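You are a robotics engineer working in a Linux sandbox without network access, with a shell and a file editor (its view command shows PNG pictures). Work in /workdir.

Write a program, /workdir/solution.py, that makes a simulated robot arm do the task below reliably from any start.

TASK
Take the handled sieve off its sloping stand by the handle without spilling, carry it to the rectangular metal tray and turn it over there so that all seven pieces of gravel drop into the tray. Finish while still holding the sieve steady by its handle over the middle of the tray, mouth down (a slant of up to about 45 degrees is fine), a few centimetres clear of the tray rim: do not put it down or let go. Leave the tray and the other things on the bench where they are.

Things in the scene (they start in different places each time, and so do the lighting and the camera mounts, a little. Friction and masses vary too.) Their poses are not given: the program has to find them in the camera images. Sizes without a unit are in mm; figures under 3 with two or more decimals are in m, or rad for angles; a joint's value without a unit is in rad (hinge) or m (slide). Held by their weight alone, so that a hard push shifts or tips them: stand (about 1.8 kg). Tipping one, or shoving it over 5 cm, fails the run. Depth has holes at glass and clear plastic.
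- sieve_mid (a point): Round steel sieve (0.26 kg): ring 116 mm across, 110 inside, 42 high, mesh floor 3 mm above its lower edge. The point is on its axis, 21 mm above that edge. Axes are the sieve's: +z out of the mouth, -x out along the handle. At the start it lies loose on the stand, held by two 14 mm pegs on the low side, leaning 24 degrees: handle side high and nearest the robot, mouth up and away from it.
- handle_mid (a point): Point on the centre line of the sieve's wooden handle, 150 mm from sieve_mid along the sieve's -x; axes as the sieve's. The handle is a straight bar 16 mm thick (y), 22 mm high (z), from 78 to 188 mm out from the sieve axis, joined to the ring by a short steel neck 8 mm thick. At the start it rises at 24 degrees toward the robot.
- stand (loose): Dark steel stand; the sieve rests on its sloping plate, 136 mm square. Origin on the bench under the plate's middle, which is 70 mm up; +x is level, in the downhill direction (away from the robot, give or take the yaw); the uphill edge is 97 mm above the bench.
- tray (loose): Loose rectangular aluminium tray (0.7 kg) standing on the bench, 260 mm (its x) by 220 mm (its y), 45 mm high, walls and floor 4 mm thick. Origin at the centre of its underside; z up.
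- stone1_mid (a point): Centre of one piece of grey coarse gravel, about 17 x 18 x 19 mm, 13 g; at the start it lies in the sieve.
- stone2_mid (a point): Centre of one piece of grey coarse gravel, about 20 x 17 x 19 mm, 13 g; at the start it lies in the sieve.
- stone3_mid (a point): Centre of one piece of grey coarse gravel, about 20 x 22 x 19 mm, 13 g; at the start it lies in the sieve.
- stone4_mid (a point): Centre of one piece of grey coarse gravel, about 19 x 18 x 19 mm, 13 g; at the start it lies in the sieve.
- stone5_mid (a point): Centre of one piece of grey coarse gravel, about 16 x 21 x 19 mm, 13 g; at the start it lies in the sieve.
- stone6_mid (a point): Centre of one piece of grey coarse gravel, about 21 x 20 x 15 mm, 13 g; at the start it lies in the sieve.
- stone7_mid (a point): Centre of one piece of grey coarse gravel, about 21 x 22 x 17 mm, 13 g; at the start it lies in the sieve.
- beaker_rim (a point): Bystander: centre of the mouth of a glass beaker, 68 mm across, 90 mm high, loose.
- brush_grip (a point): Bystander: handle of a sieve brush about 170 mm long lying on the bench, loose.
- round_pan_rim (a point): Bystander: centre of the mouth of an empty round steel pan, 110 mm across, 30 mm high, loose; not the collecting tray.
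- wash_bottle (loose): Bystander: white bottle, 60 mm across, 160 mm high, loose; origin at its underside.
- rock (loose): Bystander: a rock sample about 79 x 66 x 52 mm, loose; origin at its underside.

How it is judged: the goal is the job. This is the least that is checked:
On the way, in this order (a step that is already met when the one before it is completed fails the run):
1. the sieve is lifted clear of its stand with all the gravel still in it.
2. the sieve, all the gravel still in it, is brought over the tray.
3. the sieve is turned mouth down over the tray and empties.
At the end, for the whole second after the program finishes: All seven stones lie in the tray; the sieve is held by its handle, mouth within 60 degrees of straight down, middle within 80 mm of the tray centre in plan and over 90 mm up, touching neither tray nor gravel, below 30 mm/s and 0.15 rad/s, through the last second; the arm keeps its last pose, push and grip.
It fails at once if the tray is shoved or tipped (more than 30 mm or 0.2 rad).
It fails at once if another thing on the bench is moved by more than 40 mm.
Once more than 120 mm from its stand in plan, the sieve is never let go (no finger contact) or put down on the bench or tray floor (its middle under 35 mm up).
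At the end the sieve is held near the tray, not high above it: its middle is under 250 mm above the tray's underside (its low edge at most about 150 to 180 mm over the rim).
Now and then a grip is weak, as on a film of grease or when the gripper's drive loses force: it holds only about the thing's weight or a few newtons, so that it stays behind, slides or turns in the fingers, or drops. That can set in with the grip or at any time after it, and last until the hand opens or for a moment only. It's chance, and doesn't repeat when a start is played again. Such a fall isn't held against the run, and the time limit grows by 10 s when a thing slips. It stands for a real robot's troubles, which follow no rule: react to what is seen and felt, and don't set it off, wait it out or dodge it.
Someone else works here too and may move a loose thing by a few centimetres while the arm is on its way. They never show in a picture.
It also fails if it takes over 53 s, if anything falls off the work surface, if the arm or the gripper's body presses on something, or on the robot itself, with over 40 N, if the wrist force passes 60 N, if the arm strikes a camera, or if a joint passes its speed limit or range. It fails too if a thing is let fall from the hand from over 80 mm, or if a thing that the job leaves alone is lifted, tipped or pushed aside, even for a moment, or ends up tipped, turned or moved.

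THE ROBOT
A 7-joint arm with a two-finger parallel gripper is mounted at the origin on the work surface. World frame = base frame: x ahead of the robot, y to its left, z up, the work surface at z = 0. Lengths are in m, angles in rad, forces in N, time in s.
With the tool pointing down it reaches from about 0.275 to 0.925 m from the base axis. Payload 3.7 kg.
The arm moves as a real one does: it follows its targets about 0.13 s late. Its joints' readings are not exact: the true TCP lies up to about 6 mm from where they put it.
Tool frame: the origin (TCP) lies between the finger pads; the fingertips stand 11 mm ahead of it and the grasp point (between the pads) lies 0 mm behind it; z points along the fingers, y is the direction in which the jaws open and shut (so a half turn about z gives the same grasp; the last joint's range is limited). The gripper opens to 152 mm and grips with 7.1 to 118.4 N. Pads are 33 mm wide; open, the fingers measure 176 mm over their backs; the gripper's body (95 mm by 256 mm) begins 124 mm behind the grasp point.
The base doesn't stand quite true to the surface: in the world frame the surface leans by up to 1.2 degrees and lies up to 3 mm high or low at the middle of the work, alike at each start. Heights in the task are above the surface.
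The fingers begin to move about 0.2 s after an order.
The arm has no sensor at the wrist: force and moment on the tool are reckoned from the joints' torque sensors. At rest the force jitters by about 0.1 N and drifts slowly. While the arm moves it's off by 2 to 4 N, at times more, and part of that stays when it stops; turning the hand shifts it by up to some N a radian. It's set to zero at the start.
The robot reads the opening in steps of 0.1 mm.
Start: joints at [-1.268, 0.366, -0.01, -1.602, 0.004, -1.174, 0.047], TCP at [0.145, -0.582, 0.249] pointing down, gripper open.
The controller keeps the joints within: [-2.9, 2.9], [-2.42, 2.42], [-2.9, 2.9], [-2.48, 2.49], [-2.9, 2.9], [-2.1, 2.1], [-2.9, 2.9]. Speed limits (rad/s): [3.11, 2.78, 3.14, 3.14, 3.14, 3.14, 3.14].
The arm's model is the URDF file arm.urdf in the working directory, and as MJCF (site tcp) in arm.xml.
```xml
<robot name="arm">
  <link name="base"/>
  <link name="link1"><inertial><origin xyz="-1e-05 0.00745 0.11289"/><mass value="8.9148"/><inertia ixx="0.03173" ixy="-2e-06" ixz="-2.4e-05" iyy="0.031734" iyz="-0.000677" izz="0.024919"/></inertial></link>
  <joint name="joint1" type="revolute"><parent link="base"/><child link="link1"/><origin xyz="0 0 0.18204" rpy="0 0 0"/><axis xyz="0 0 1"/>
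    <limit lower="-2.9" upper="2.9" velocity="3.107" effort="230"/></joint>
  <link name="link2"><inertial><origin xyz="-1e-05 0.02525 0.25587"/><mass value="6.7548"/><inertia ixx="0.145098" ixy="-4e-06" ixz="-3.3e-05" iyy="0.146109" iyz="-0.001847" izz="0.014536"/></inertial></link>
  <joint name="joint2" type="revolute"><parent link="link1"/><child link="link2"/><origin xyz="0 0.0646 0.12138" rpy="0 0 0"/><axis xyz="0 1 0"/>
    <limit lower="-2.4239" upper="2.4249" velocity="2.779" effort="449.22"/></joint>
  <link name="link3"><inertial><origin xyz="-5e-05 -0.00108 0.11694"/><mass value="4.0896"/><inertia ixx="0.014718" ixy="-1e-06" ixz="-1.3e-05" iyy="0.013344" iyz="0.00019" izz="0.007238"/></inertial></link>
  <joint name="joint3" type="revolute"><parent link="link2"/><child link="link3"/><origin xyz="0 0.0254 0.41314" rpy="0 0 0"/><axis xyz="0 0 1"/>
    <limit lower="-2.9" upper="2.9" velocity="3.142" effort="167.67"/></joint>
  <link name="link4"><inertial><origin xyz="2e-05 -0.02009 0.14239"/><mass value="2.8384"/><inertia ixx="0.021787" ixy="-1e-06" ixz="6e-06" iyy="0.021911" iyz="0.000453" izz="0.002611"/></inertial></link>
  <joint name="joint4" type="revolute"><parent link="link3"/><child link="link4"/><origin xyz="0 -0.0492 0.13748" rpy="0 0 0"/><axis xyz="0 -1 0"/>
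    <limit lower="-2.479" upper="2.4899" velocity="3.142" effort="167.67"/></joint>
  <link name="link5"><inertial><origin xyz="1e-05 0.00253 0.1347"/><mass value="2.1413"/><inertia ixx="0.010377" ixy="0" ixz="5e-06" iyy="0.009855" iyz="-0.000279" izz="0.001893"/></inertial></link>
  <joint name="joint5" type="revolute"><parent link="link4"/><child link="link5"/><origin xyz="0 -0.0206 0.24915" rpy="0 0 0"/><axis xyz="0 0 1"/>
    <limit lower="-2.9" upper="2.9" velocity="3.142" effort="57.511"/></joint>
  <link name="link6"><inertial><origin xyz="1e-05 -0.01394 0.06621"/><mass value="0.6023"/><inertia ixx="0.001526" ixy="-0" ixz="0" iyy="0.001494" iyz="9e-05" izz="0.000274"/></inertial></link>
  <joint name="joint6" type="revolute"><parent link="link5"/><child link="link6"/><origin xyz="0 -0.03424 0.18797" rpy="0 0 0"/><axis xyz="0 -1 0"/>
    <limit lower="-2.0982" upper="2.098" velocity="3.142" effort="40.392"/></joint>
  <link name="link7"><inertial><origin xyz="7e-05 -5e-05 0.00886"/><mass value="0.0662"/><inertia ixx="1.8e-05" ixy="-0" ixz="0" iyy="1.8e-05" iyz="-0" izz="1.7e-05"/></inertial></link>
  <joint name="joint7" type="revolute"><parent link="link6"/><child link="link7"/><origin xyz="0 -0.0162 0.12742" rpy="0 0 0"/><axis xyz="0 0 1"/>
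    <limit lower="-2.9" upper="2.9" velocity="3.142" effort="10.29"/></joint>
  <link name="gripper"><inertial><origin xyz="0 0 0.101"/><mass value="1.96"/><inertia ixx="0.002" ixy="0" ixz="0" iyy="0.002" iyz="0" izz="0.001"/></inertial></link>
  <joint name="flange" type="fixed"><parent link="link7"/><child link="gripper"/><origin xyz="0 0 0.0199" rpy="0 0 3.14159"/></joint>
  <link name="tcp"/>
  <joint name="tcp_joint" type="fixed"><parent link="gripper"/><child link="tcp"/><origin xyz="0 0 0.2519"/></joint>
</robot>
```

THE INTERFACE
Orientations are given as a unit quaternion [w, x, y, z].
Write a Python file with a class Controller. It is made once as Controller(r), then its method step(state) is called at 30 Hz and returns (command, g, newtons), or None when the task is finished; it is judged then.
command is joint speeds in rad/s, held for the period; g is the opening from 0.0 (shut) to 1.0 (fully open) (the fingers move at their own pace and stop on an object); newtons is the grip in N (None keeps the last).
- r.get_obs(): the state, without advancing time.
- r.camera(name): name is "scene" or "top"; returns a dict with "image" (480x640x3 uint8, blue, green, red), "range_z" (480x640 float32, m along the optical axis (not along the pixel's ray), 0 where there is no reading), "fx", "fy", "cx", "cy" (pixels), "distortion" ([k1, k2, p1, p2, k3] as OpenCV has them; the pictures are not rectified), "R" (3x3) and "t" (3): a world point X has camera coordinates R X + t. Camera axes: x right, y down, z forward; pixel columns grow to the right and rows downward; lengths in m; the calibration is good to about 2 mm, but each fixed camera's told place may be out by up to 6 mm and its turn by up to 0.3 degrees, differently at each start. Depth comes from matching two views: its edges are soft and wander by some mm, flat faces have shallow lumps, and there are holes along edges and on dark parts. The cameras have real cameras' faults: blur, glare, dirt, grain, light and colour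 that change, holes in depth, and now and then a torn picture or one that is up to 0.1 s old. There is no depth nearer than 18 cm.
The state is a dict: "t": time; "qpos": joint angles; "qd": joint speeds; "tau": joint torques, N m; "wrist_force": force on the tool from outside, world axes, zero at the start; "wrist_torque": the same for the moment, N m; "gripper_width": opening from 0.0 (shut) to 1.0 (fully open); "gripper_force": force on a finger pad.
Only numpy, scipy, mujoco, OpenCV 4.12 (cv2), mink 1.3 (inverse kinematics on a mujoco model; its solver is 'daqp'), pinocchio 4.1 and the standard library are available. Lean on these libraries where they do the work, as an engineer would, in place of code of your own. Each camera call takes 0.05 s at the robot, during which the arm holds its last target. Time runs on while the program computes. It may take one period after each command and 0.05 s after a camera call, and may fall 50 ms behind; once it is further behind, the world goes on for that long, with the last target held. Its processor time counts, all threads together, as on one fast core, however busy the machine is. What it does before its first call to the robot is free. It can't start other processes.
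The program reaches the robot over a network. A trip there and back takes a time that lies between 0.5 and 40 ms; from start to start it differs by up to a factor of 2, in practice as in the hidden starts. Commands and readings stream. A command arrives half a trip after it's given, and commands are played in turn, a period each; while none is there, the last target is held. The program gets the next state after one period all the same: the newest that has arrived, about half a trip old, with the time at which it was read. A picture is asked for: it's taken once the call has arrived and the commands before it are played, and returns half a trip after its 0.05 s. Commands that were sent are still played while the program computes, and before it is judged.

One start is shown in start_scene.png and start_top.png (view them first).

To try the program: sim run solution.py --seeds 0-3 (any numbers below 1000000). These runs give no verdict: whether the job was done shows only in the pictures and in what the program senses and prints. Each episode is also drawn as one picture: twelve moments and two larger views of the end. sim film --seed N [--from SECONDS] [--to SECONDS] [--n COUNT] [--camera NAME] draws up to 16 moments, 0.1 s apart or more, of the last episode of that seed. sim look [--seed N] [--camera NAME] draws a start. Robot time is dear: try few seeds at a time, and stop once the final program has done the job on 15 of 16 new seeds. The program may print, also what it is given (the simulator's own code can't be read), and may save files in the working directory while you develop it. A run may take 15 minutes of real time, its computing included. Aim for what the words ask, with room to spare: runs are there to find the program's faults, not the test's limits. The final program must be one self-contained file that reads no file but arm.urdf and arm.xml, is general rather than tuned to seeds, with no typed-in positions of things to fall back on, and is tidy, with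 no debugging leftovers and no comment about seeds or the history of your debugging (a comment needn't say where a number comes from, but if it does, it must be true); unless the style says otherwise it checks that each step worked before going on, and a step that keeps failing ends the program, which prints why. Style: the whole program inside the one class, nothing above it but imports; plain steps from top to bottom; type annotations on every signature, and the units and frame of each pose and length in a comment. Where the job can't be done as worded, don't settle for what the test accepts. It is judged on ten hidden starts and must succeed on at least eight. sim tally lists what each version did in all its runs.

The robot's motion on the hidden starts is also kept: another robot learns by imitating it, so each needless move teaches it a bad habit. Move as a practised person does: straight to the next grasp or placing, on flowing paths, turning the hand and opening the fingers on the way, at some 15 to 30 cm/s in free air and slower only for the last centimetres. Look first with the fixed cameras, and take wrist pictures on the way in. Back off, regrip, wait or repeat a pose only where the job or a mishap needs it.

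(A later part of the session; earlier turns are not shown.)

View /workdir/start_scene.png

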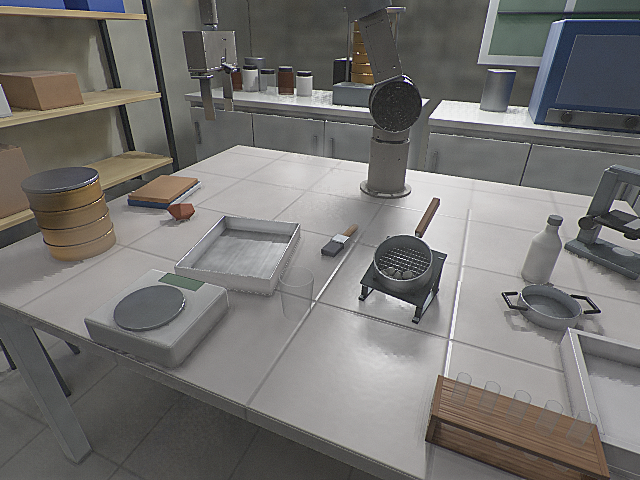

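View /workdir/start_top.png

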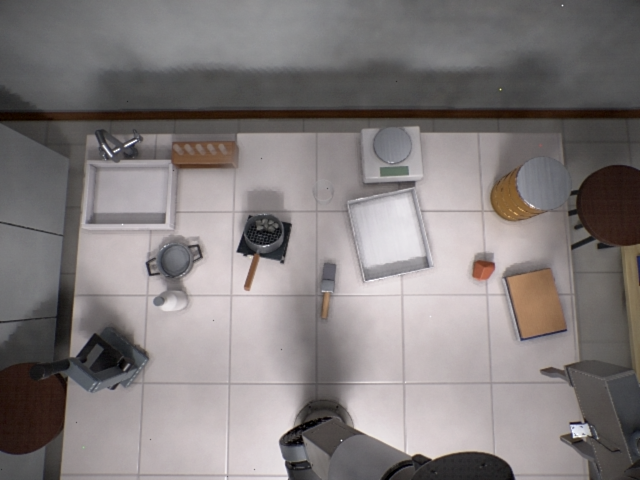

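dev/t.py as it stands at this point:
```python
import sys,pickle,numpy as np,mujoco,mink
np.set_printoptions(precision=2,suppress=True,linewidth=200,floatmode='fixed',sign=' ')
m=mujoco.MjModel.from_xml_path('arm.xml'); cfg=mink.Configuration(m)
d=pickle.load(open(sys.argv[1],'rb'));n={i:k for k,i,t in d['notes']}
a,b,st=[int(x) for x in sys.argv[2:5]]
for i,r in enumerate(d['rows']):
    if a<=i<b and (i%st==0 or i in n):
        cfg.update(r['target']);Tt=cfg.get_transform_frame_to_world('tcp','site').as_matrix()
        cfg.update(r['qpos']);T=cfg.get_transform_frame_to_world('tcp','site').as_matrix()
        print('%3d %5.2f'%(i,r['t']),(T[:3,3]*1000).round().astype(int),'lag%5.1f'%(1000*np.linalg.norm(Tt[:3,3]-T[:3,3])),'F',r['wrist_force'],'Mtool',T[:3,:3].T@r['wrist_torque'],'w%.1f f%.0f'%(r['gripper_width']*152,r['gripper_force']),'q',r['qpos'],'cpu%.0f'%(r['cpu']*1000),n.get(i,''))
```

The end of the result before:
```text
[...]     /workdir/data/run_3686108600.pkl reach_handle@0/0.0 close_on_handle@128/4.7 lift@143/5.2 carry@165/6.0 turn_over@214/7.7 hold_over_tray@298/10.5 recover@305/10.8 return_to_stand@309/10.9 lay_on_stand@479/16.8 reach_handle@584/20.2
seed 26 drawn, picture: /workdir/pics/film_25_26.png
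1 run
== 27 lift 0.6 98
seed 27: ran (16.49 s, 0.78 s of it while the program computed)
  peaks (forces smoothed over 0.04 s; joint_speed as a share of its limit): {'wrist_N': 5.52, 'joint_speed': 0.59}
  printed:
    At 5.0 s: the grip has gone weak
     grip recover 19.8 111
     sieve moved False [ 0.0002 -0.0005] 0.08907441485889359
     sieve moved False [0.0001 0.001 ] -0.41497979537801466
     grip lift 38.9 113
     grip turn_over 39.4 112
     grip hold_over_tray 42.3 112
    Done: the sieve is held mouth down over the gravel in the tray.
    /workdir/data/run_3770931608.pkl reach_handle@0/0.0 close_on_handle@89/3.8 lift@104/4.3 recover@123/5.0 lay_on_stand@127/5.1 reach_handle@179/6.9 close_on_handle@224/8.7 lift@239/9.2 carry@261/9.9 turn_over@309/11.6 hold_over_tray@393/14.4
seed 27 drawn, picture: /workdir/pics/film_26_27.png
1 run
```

```bash
cd /workdir; python3 dev/t.py data/run_3493988192.pkl 90 165 2 | cut -c1-102; python3 dev/t.py data/run_3770931608.pkl 115 240 4 | cut -c1-102;  sim film --seed 26 --from 10.6 --to 21 --n 16; sim film --seed 25 --from 7.3 --to 15 --n 16
```

View /workdir/pics/film_25_26.png

View /workdir/pics/film_24_25.png

View /workdir/pics/film_26_27.png

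```text
 90  3.57 [ 490 -228  149] lag 11.9 F [-1.53 -1.44 -1.19] Mtool [-0.01 -1.00 -0.22] w70.0 f0 q [-0.57 
 92  3.63 [ 491 -228  144] lag  8.4 F [-1.27 -1.47 -1.48] Mtool [-0.04 -0.99 -0.23] w67.4 f0 q [-0.57 
 94  3.70 [ 491 -228  139] lag  4.9 F [-1.40 -0.79 -1.38] Mtool [ 0.00 -1.04 -0.13] w56.1 f0 q [-0.57 
 96  3.77 [ 492 -228  137] lag  2.4 F [-1.46 -0.70 -1.11] Mtool [ 0.01 -1.09 -0.11] w42.0 f0 q [-0.57 
 98  3.83 [ 492 -228  136] lag  1.2 F [-1.48 -0.73 -1.16] Mtool [-0.01 -1.04 -0.13] w27.2 f0 q [-0.57 
100  3.90 [ 492 -228  136] lag  1.5 F [-5.44 -4.05  2.84] Mtool [-0.78 -1.68 -0.20] w15.7 f90 q [-0.57
102  3.97 [ 492 -228  136] lag  1.3 F [-4.39 -2.97  0.35] Mtool [-0.84 -1.75 -0.14] w15.7 f90 q [-0.57
104  4.03 [ 492 -228  136] lag  1.3 F [-4.33 -3.02  0.35] Mtool [-0.79 -1.72 -0.11] w15.7 f90 q [-0.57
106  4.10 [ 493 -228  136] lag  2.2 F [-3.98 -3.60 -0.55] Mtool [-0.99 -1.43 -0.10] w15.9 f21 q [-0.57
108  4.17 [ 493 -227  136] lag  1.9 F [-2.48 -3.58 -0.49] Mtool [-0.88 -1.11 -0.12] w16.1 f9 q [-0.57 
110  4.23 [ 494 -226  136] lag  2.5 F [-2.43 -4.68 -0.24] Mtool [-1.11 -1.12 -0.18] w16.4 f9 q [-0.56 
112  4.41 [ 493 -224  135] lag  3.7 F [-2.21 -4.13  0.61] Mtool [-0.94 -1.03 -0.17] w16.3 f9 q [-0.56 
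114  4.47 [ 492 -224  135] lag  3.9 F [-1.13 -3.62 -0.50] Mtool [-0.61 -0.86 -0.30] w16.1 f9 q [-0.56 
116  4.54 [ 492 -225  135] lag  3.6 F [-1.82 -2.77 -1.64] Mtool [-0.40 -1.09 -0.34] w16.1 f9 q [-0.56 
118  4.61 [ 492 -225  136] lag  2.9 F [-1.69 -2.12 -0.85] Mtool [-0.07 -0.94 -0.36] w23.7 f0 q [-0.56 
120  4.67 [ 493 -226  136] lag  2.1 F [-2.21 -1.96 -0.65] Mtool [-0.06 -0.99 -0.32] w36.9 f0 q [-0.56 
122  4.74 [ 493 -226  136] lag  1.6 F [-2.19 -1.73 -0.72] Mtool [-0.05 -0.99 -0.29] w51.5 f0 q [-0.56 
124  4.91 [ 493 -227  137] lag  1.0 F [-2.00 -1.62 -0.66] Mtool [-0.03 -1.02 -0.26] w69.3 f0 q [-0.56 
126  4.97 [ 493 -227  137] lag  1.5 F [-2.02 -1.46 -0.37] Mtool [-0.02 -1.09 -0.26] w69.9 f0 q [-0.56 
128  5.04 [ 494 -226  137] lag  3.3 F [-1.94 -0.81 -0.19] Mtool [-0.00 -1.09 -0.14] w70.0 f0 q [-0.56 
130  5.11 [ 493 -227  137] lag  4.2 F [-1.09  0.72 -1.12] Mtool [ 0.15 -0.90 -0.12] w70.0 f0 q [-0.57 
132  5.17 [ 492 -229  138] lag  4.0 F [-1.74 -0.07 -1.31] Mtool [ 0.02 -0.97 -0.01] w62.4 f0 q [-0.57 
134  5.24 [ 493 -231  139] lag  4.7 F [-1.12 -0.59 -1.50] Mtool [-0.03 -0.86 -0.06] w49.1 f0 q [-0.59 
136  5.31 [ 493 -233  140] lag  5.5 F [-0.82 -1.01 -0.89] Mtool [-0.05 -0.85 -0.08] w34.6 f0 q [-0.59 
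138  5.38 [ 493 -233  139] lag  5.1 F [-0.77 -2.85 -0.78] Mtool [-0.33 -0.92 -0.16] w19.7 f0 q [-0.60 
139  5.41 [ 493 -233  139] lag  4.9 F [-3.24 -5.23  6.33] Mtool [-0.77 -0.46  0.14] w15.7 f90 q [-0.60
140  5.44 [ 493 -234  139] lag  4.8 F [-8.27 -2.69 15.29] Mtool [-0.17 -0.55  0.21] w15.5 f90 q [-0.60
142  5.51 [ 494 -234  139] lag  4.1 F [-10.67  -0.66  22.62] Mtool [ 0.41 -0.06  0.18] w15.5 f90 q [-0
144  5.58 [ 494 -234  139] lag  2.8 F [-9.22 -1.98 15.68] Mtool [-0.02 -0.54  0.15] w15.5 f90 q [-0.61
146  5.64 [ 494 -234  139] lag  3.8 F [-6.75 -3.08  7.16] Mtool [-0.58 -1.08  0.19] w15.5 f90 q [-0.61
148  5.71 [ 494 -233  139] lag  7.6 F [-6.31 -5.39 -2.28] Mtool [-1.32 -2.47  0.03] w15.5 f90 q [-0.61
150  5.78 [ 495 -232  141] lag 12.3 F [-3.55 -3.62 -4.28] Mtool [-0.89 -2.57 -0.09] w15.5 f90 q [-0.60
152  5.84 [ 496 -232  143] lag 17.1 F [-4.26 -3.34 -6.07] Mtool [-0.84 -2.74 -0.07] w15.5 f90 q [-0.59
154  5.91 [ 498 -231  147] lag 20.4 F [-3.04 -2.42 -6.24] Mtool [-0.41 -2.30 -0.17] w15.5 f90 q [-0.58
156  5.97 [ 500 -231  154] lag 21.7 F [-0.82 -2.55 -5.98] Mtool [-0.12 -1.67 -0.40] w15.5 f90 q [-0.57
158  6.04 [ 502 -231  162] lag 22.2 F [-0.73 -2.73 -5.49] Mtool [-0.11 -1.67 -0.43] w15.5 f90 q [-0.56
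160  6.11 [ 503 -230  170] lag 22.2 F [-0.65 -3.05 -4.86] Mtool [-0.13 -1.74 -0.44] w15.5 f90 q [-0.56
161  6.14 [ 503 -230  175] lag 22.2 F [-0.47 -3.92 -4.76] Mtool [-0.19 -1.71 -0.52] w15.5 f90 q [-0.55
162  6.22 [ 504 -229  185] lag 16.2 F [-0.52 -2.31 -3.70] Mtool [-0.05 -1.51 -0.38] w15.5 f90 q [-0.55
164  6.29 [ 504 -228  191] lag 19.9 F [-0.57 -4.25 -4.30] Mtool [-0.33 -1.73 -0.40] w15.5 f90 q [-0.54
116  4.73 [ 516 -202  137] lag 19.6 F [ 0.17  2.36 -3.15] Mtool [ 0.29 -1.15 -0.12] w15.7 f89 q [-0.42
120  4.87 [ 519 -203  147] lag 24.4 F [-0.96  2.44 -4.47] Mtool [ 0.36 -1.95 -0.02] w15.7 f89 q [-0.41
123  4.97 [ 523 -205  161] lag 18.3 F [ 1.62  2.08 -1.71] Mtool [ 0.38 -0.92 -0.08] w15.9 f8 q [-0.40 
124  5.00 [ 525 -205  167] lag 12.9 F [ 1.16  0.94 -1.04] Mtool [ 0.03 -0.89 -0.00] w15.9 f7 q [-0.39 
127  5.10 [ 527 -206  179] lag  1.5 F [-0.06  1.92  0.24] Mtool [ 0.33 -1.16 -0.04] w15.9 f7 q [-0.39 
128  5.23 [ 527 -206  182] lag  2.6 F [-0.72  2.33  0.96] Mtool [ 0.39 -0.96 -0.05] w19.9 f0 q [-0.39 
132  5.37 [ 526 -205  182] lag  2.3 F [-0.36  2.75  1.22] Mtool [ 0.47 -0.91 -0.06] w20.5 f0 q [-0.39 
136  5.50 [ 528 -207  184] lag  7.9 F [-0.95  2.85  0.55] Mtool [ 0.48 -1.00 -0.07] w20.5 f0 q [-0.39 
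140  5.63 [ 534 -210  187] lag 10.8 F [-0.90  3.88  1.73] Mtool [ 0.67 -0.96 -0.11] w20.5 f0 q [-0.39 
144  5.77 [ 543 -211  187] lag  5.9 F [-0.53  2.80  1.63] Mtool [ 0.47 -0.92 -0.06] w20.5 f0 q [-0.38 
148  5.90 [ 548 -209  186] lag  7.4 F [-0.87  3.70  1.09] Mtool [ 0.61 -0.98 -0.10] w20.5 f0 q [-0.38 
152  6.03 [ 549 -208  184] lag 16.8 F [ 0.34  2.00  2.25] Mtool [ 0.42 -0.78 -0.10] w20.5 f0 q [-0.38 
156  6.17 [ 544 -205  175] lag 17.5 F [-0.45  3.03  2.13] Mtool [ 0.50 -0.82 -0.07] w20.5 f0 q [-0.39 
160  6.30 [ 536 -205  164] lag 14.8 F [-0.99  2.81  1.06] Mtool [ 0.47 -0.99 -0.07] w20.5 f0 q [-0.40 
164  6.43 [ 530 -206  155] lag 14.4 F [-0.54  3.13  0.91] Mtool [ 0.55 -0.97 -0.08] w20.5 f0 q [-0.41 
168  6.57 [ 523 -205  145] lag 10.5 F [-1.58  3.89  1.42] Mtool [ 0.67 -1.01 -0.07] w20.5 f0 q [-0.42 
172  6.70 [ 519 -205  138] lag  4.3 F [-1.28  3.53  0.46] Mtool [ 0.67 -1.00 -0.06] w20.5 f0 q [-0.43 
176  6.83 [ 517 -205  135] lag  1.0 F [-1.46  2.80  0.27] Mtool [ 0.46 -1.11 -0.06] w34.4 f0 q [-0.43 
179  6.93 [ 517 -205  135] lag  1.0 F [-1.34  2.94  0.64] Mtool [ 0.47 -1.07 -0.06] w56.0 f0 q [-0.43 
180  7.08 [ 517 -205  135] lag  0.9 F [-1.35  2.94  0.55] Mtool [ 0.47 -1.10 -0.06] w69.3 f0 q [-0.43 
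184  7.21 [ 517 -205  135] lag  4.3 F [-1.25  3.28  0.69] Mtool [ 0.51 -1.08 -0.05] w70.0 f0 q [-0.44 
188  7.34 [ 512 -206  133] lag 19.5 F [-2.08  4.40 -1.03] Mtool [ 0.64 -1.25 -0.06] w70.0 f0 q [-0.45 
192  7.47 [ 506 -209  139] lag 31.3 F [-1.34  3.60 -0.02] Mtool [ 0.55 -1.04 -0.06] w70.0 f0 q [-0.50 
196  7.66 [ 503 -222  160] lag 25.1 F [ 0.28  2.47  0.16] Mtool [ 0.51 -0.86 -0.10] w70.0 f0 q [-0.57 
200  7.84 [ 501 -226  174] lag 25.0 F [-0.05  4.10 -1.00] Mtool [ 0.64 -0.86 -0.05] w70.0 f0 q [-0.61 
204  7.97 [ 501 -234  185] lag 10.9 F [-1.26  0.99  2.77] Mtool [ 0.32 -0.86 -0.10] w70.0 f0 q [-0.64 
208  8.16 [ 502 -234  192] lag 14.8 F [-1.46  2.21  0.60] Mtool [ 0.38 -1.05 -0.04] w70.0 f0 q [-0.60 
212  8.29 [ 501 -224  192] lag 18.5 F [-0.75  1.41  0.64] Mtool [ 0.29 -0.96 -0.06] w70.0 f0 q [-0.53 
216  8.43 [ 501 -210  190] lag 15.1 F [-1.18  2.35  2.29] Mtool [ 0.27 -0.91  0.00] w70.0 f0 q [-0.45 
220  8.56 [ 504 -204  182] lag 21.9 F [-1.81  1.91  2.09] Mtool [ 0.22 -1.05  0.02] w70.0 f0 q [-0.41 
224  8.69 [ 508 -204  168] lag 20.0 F [-0.07  3.11  0.36] Mtool [ 0.51 -0.97 -0.06] w70.0 f0 q [-0.41 
228  8.82 [ 511 -203  152] lag 13.6 F [-0.83  1.46 -0.54] Mtool [ 0.22 -1.11 -0.01] w70.0 f0 q [-0.41 
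232  8.96 [ 513 -202  141] lag  6.3 F [-1.15  1.03 -0.98] Mtool [ 0.18 -1.19 -0.01] w62.4 f0 q [-0.42 
236  9.09 [ 513 -202  136] lag  1.4 F [-0.33  2.09  0.40] Mtool [ 0.35 -0.94 -0.03] w34.6 f0 q [-0.42 
239  9.19 [ 514 -202  135] lag  1.0 F [-0.68  9.20  3.60] Mtool [ 1.48 -0.44 -0.35] w15.7 f89 q [-0.42
picture: /workdir/pics/part_3_26.png
picture: /workdir/pics/part_4_25.png
```

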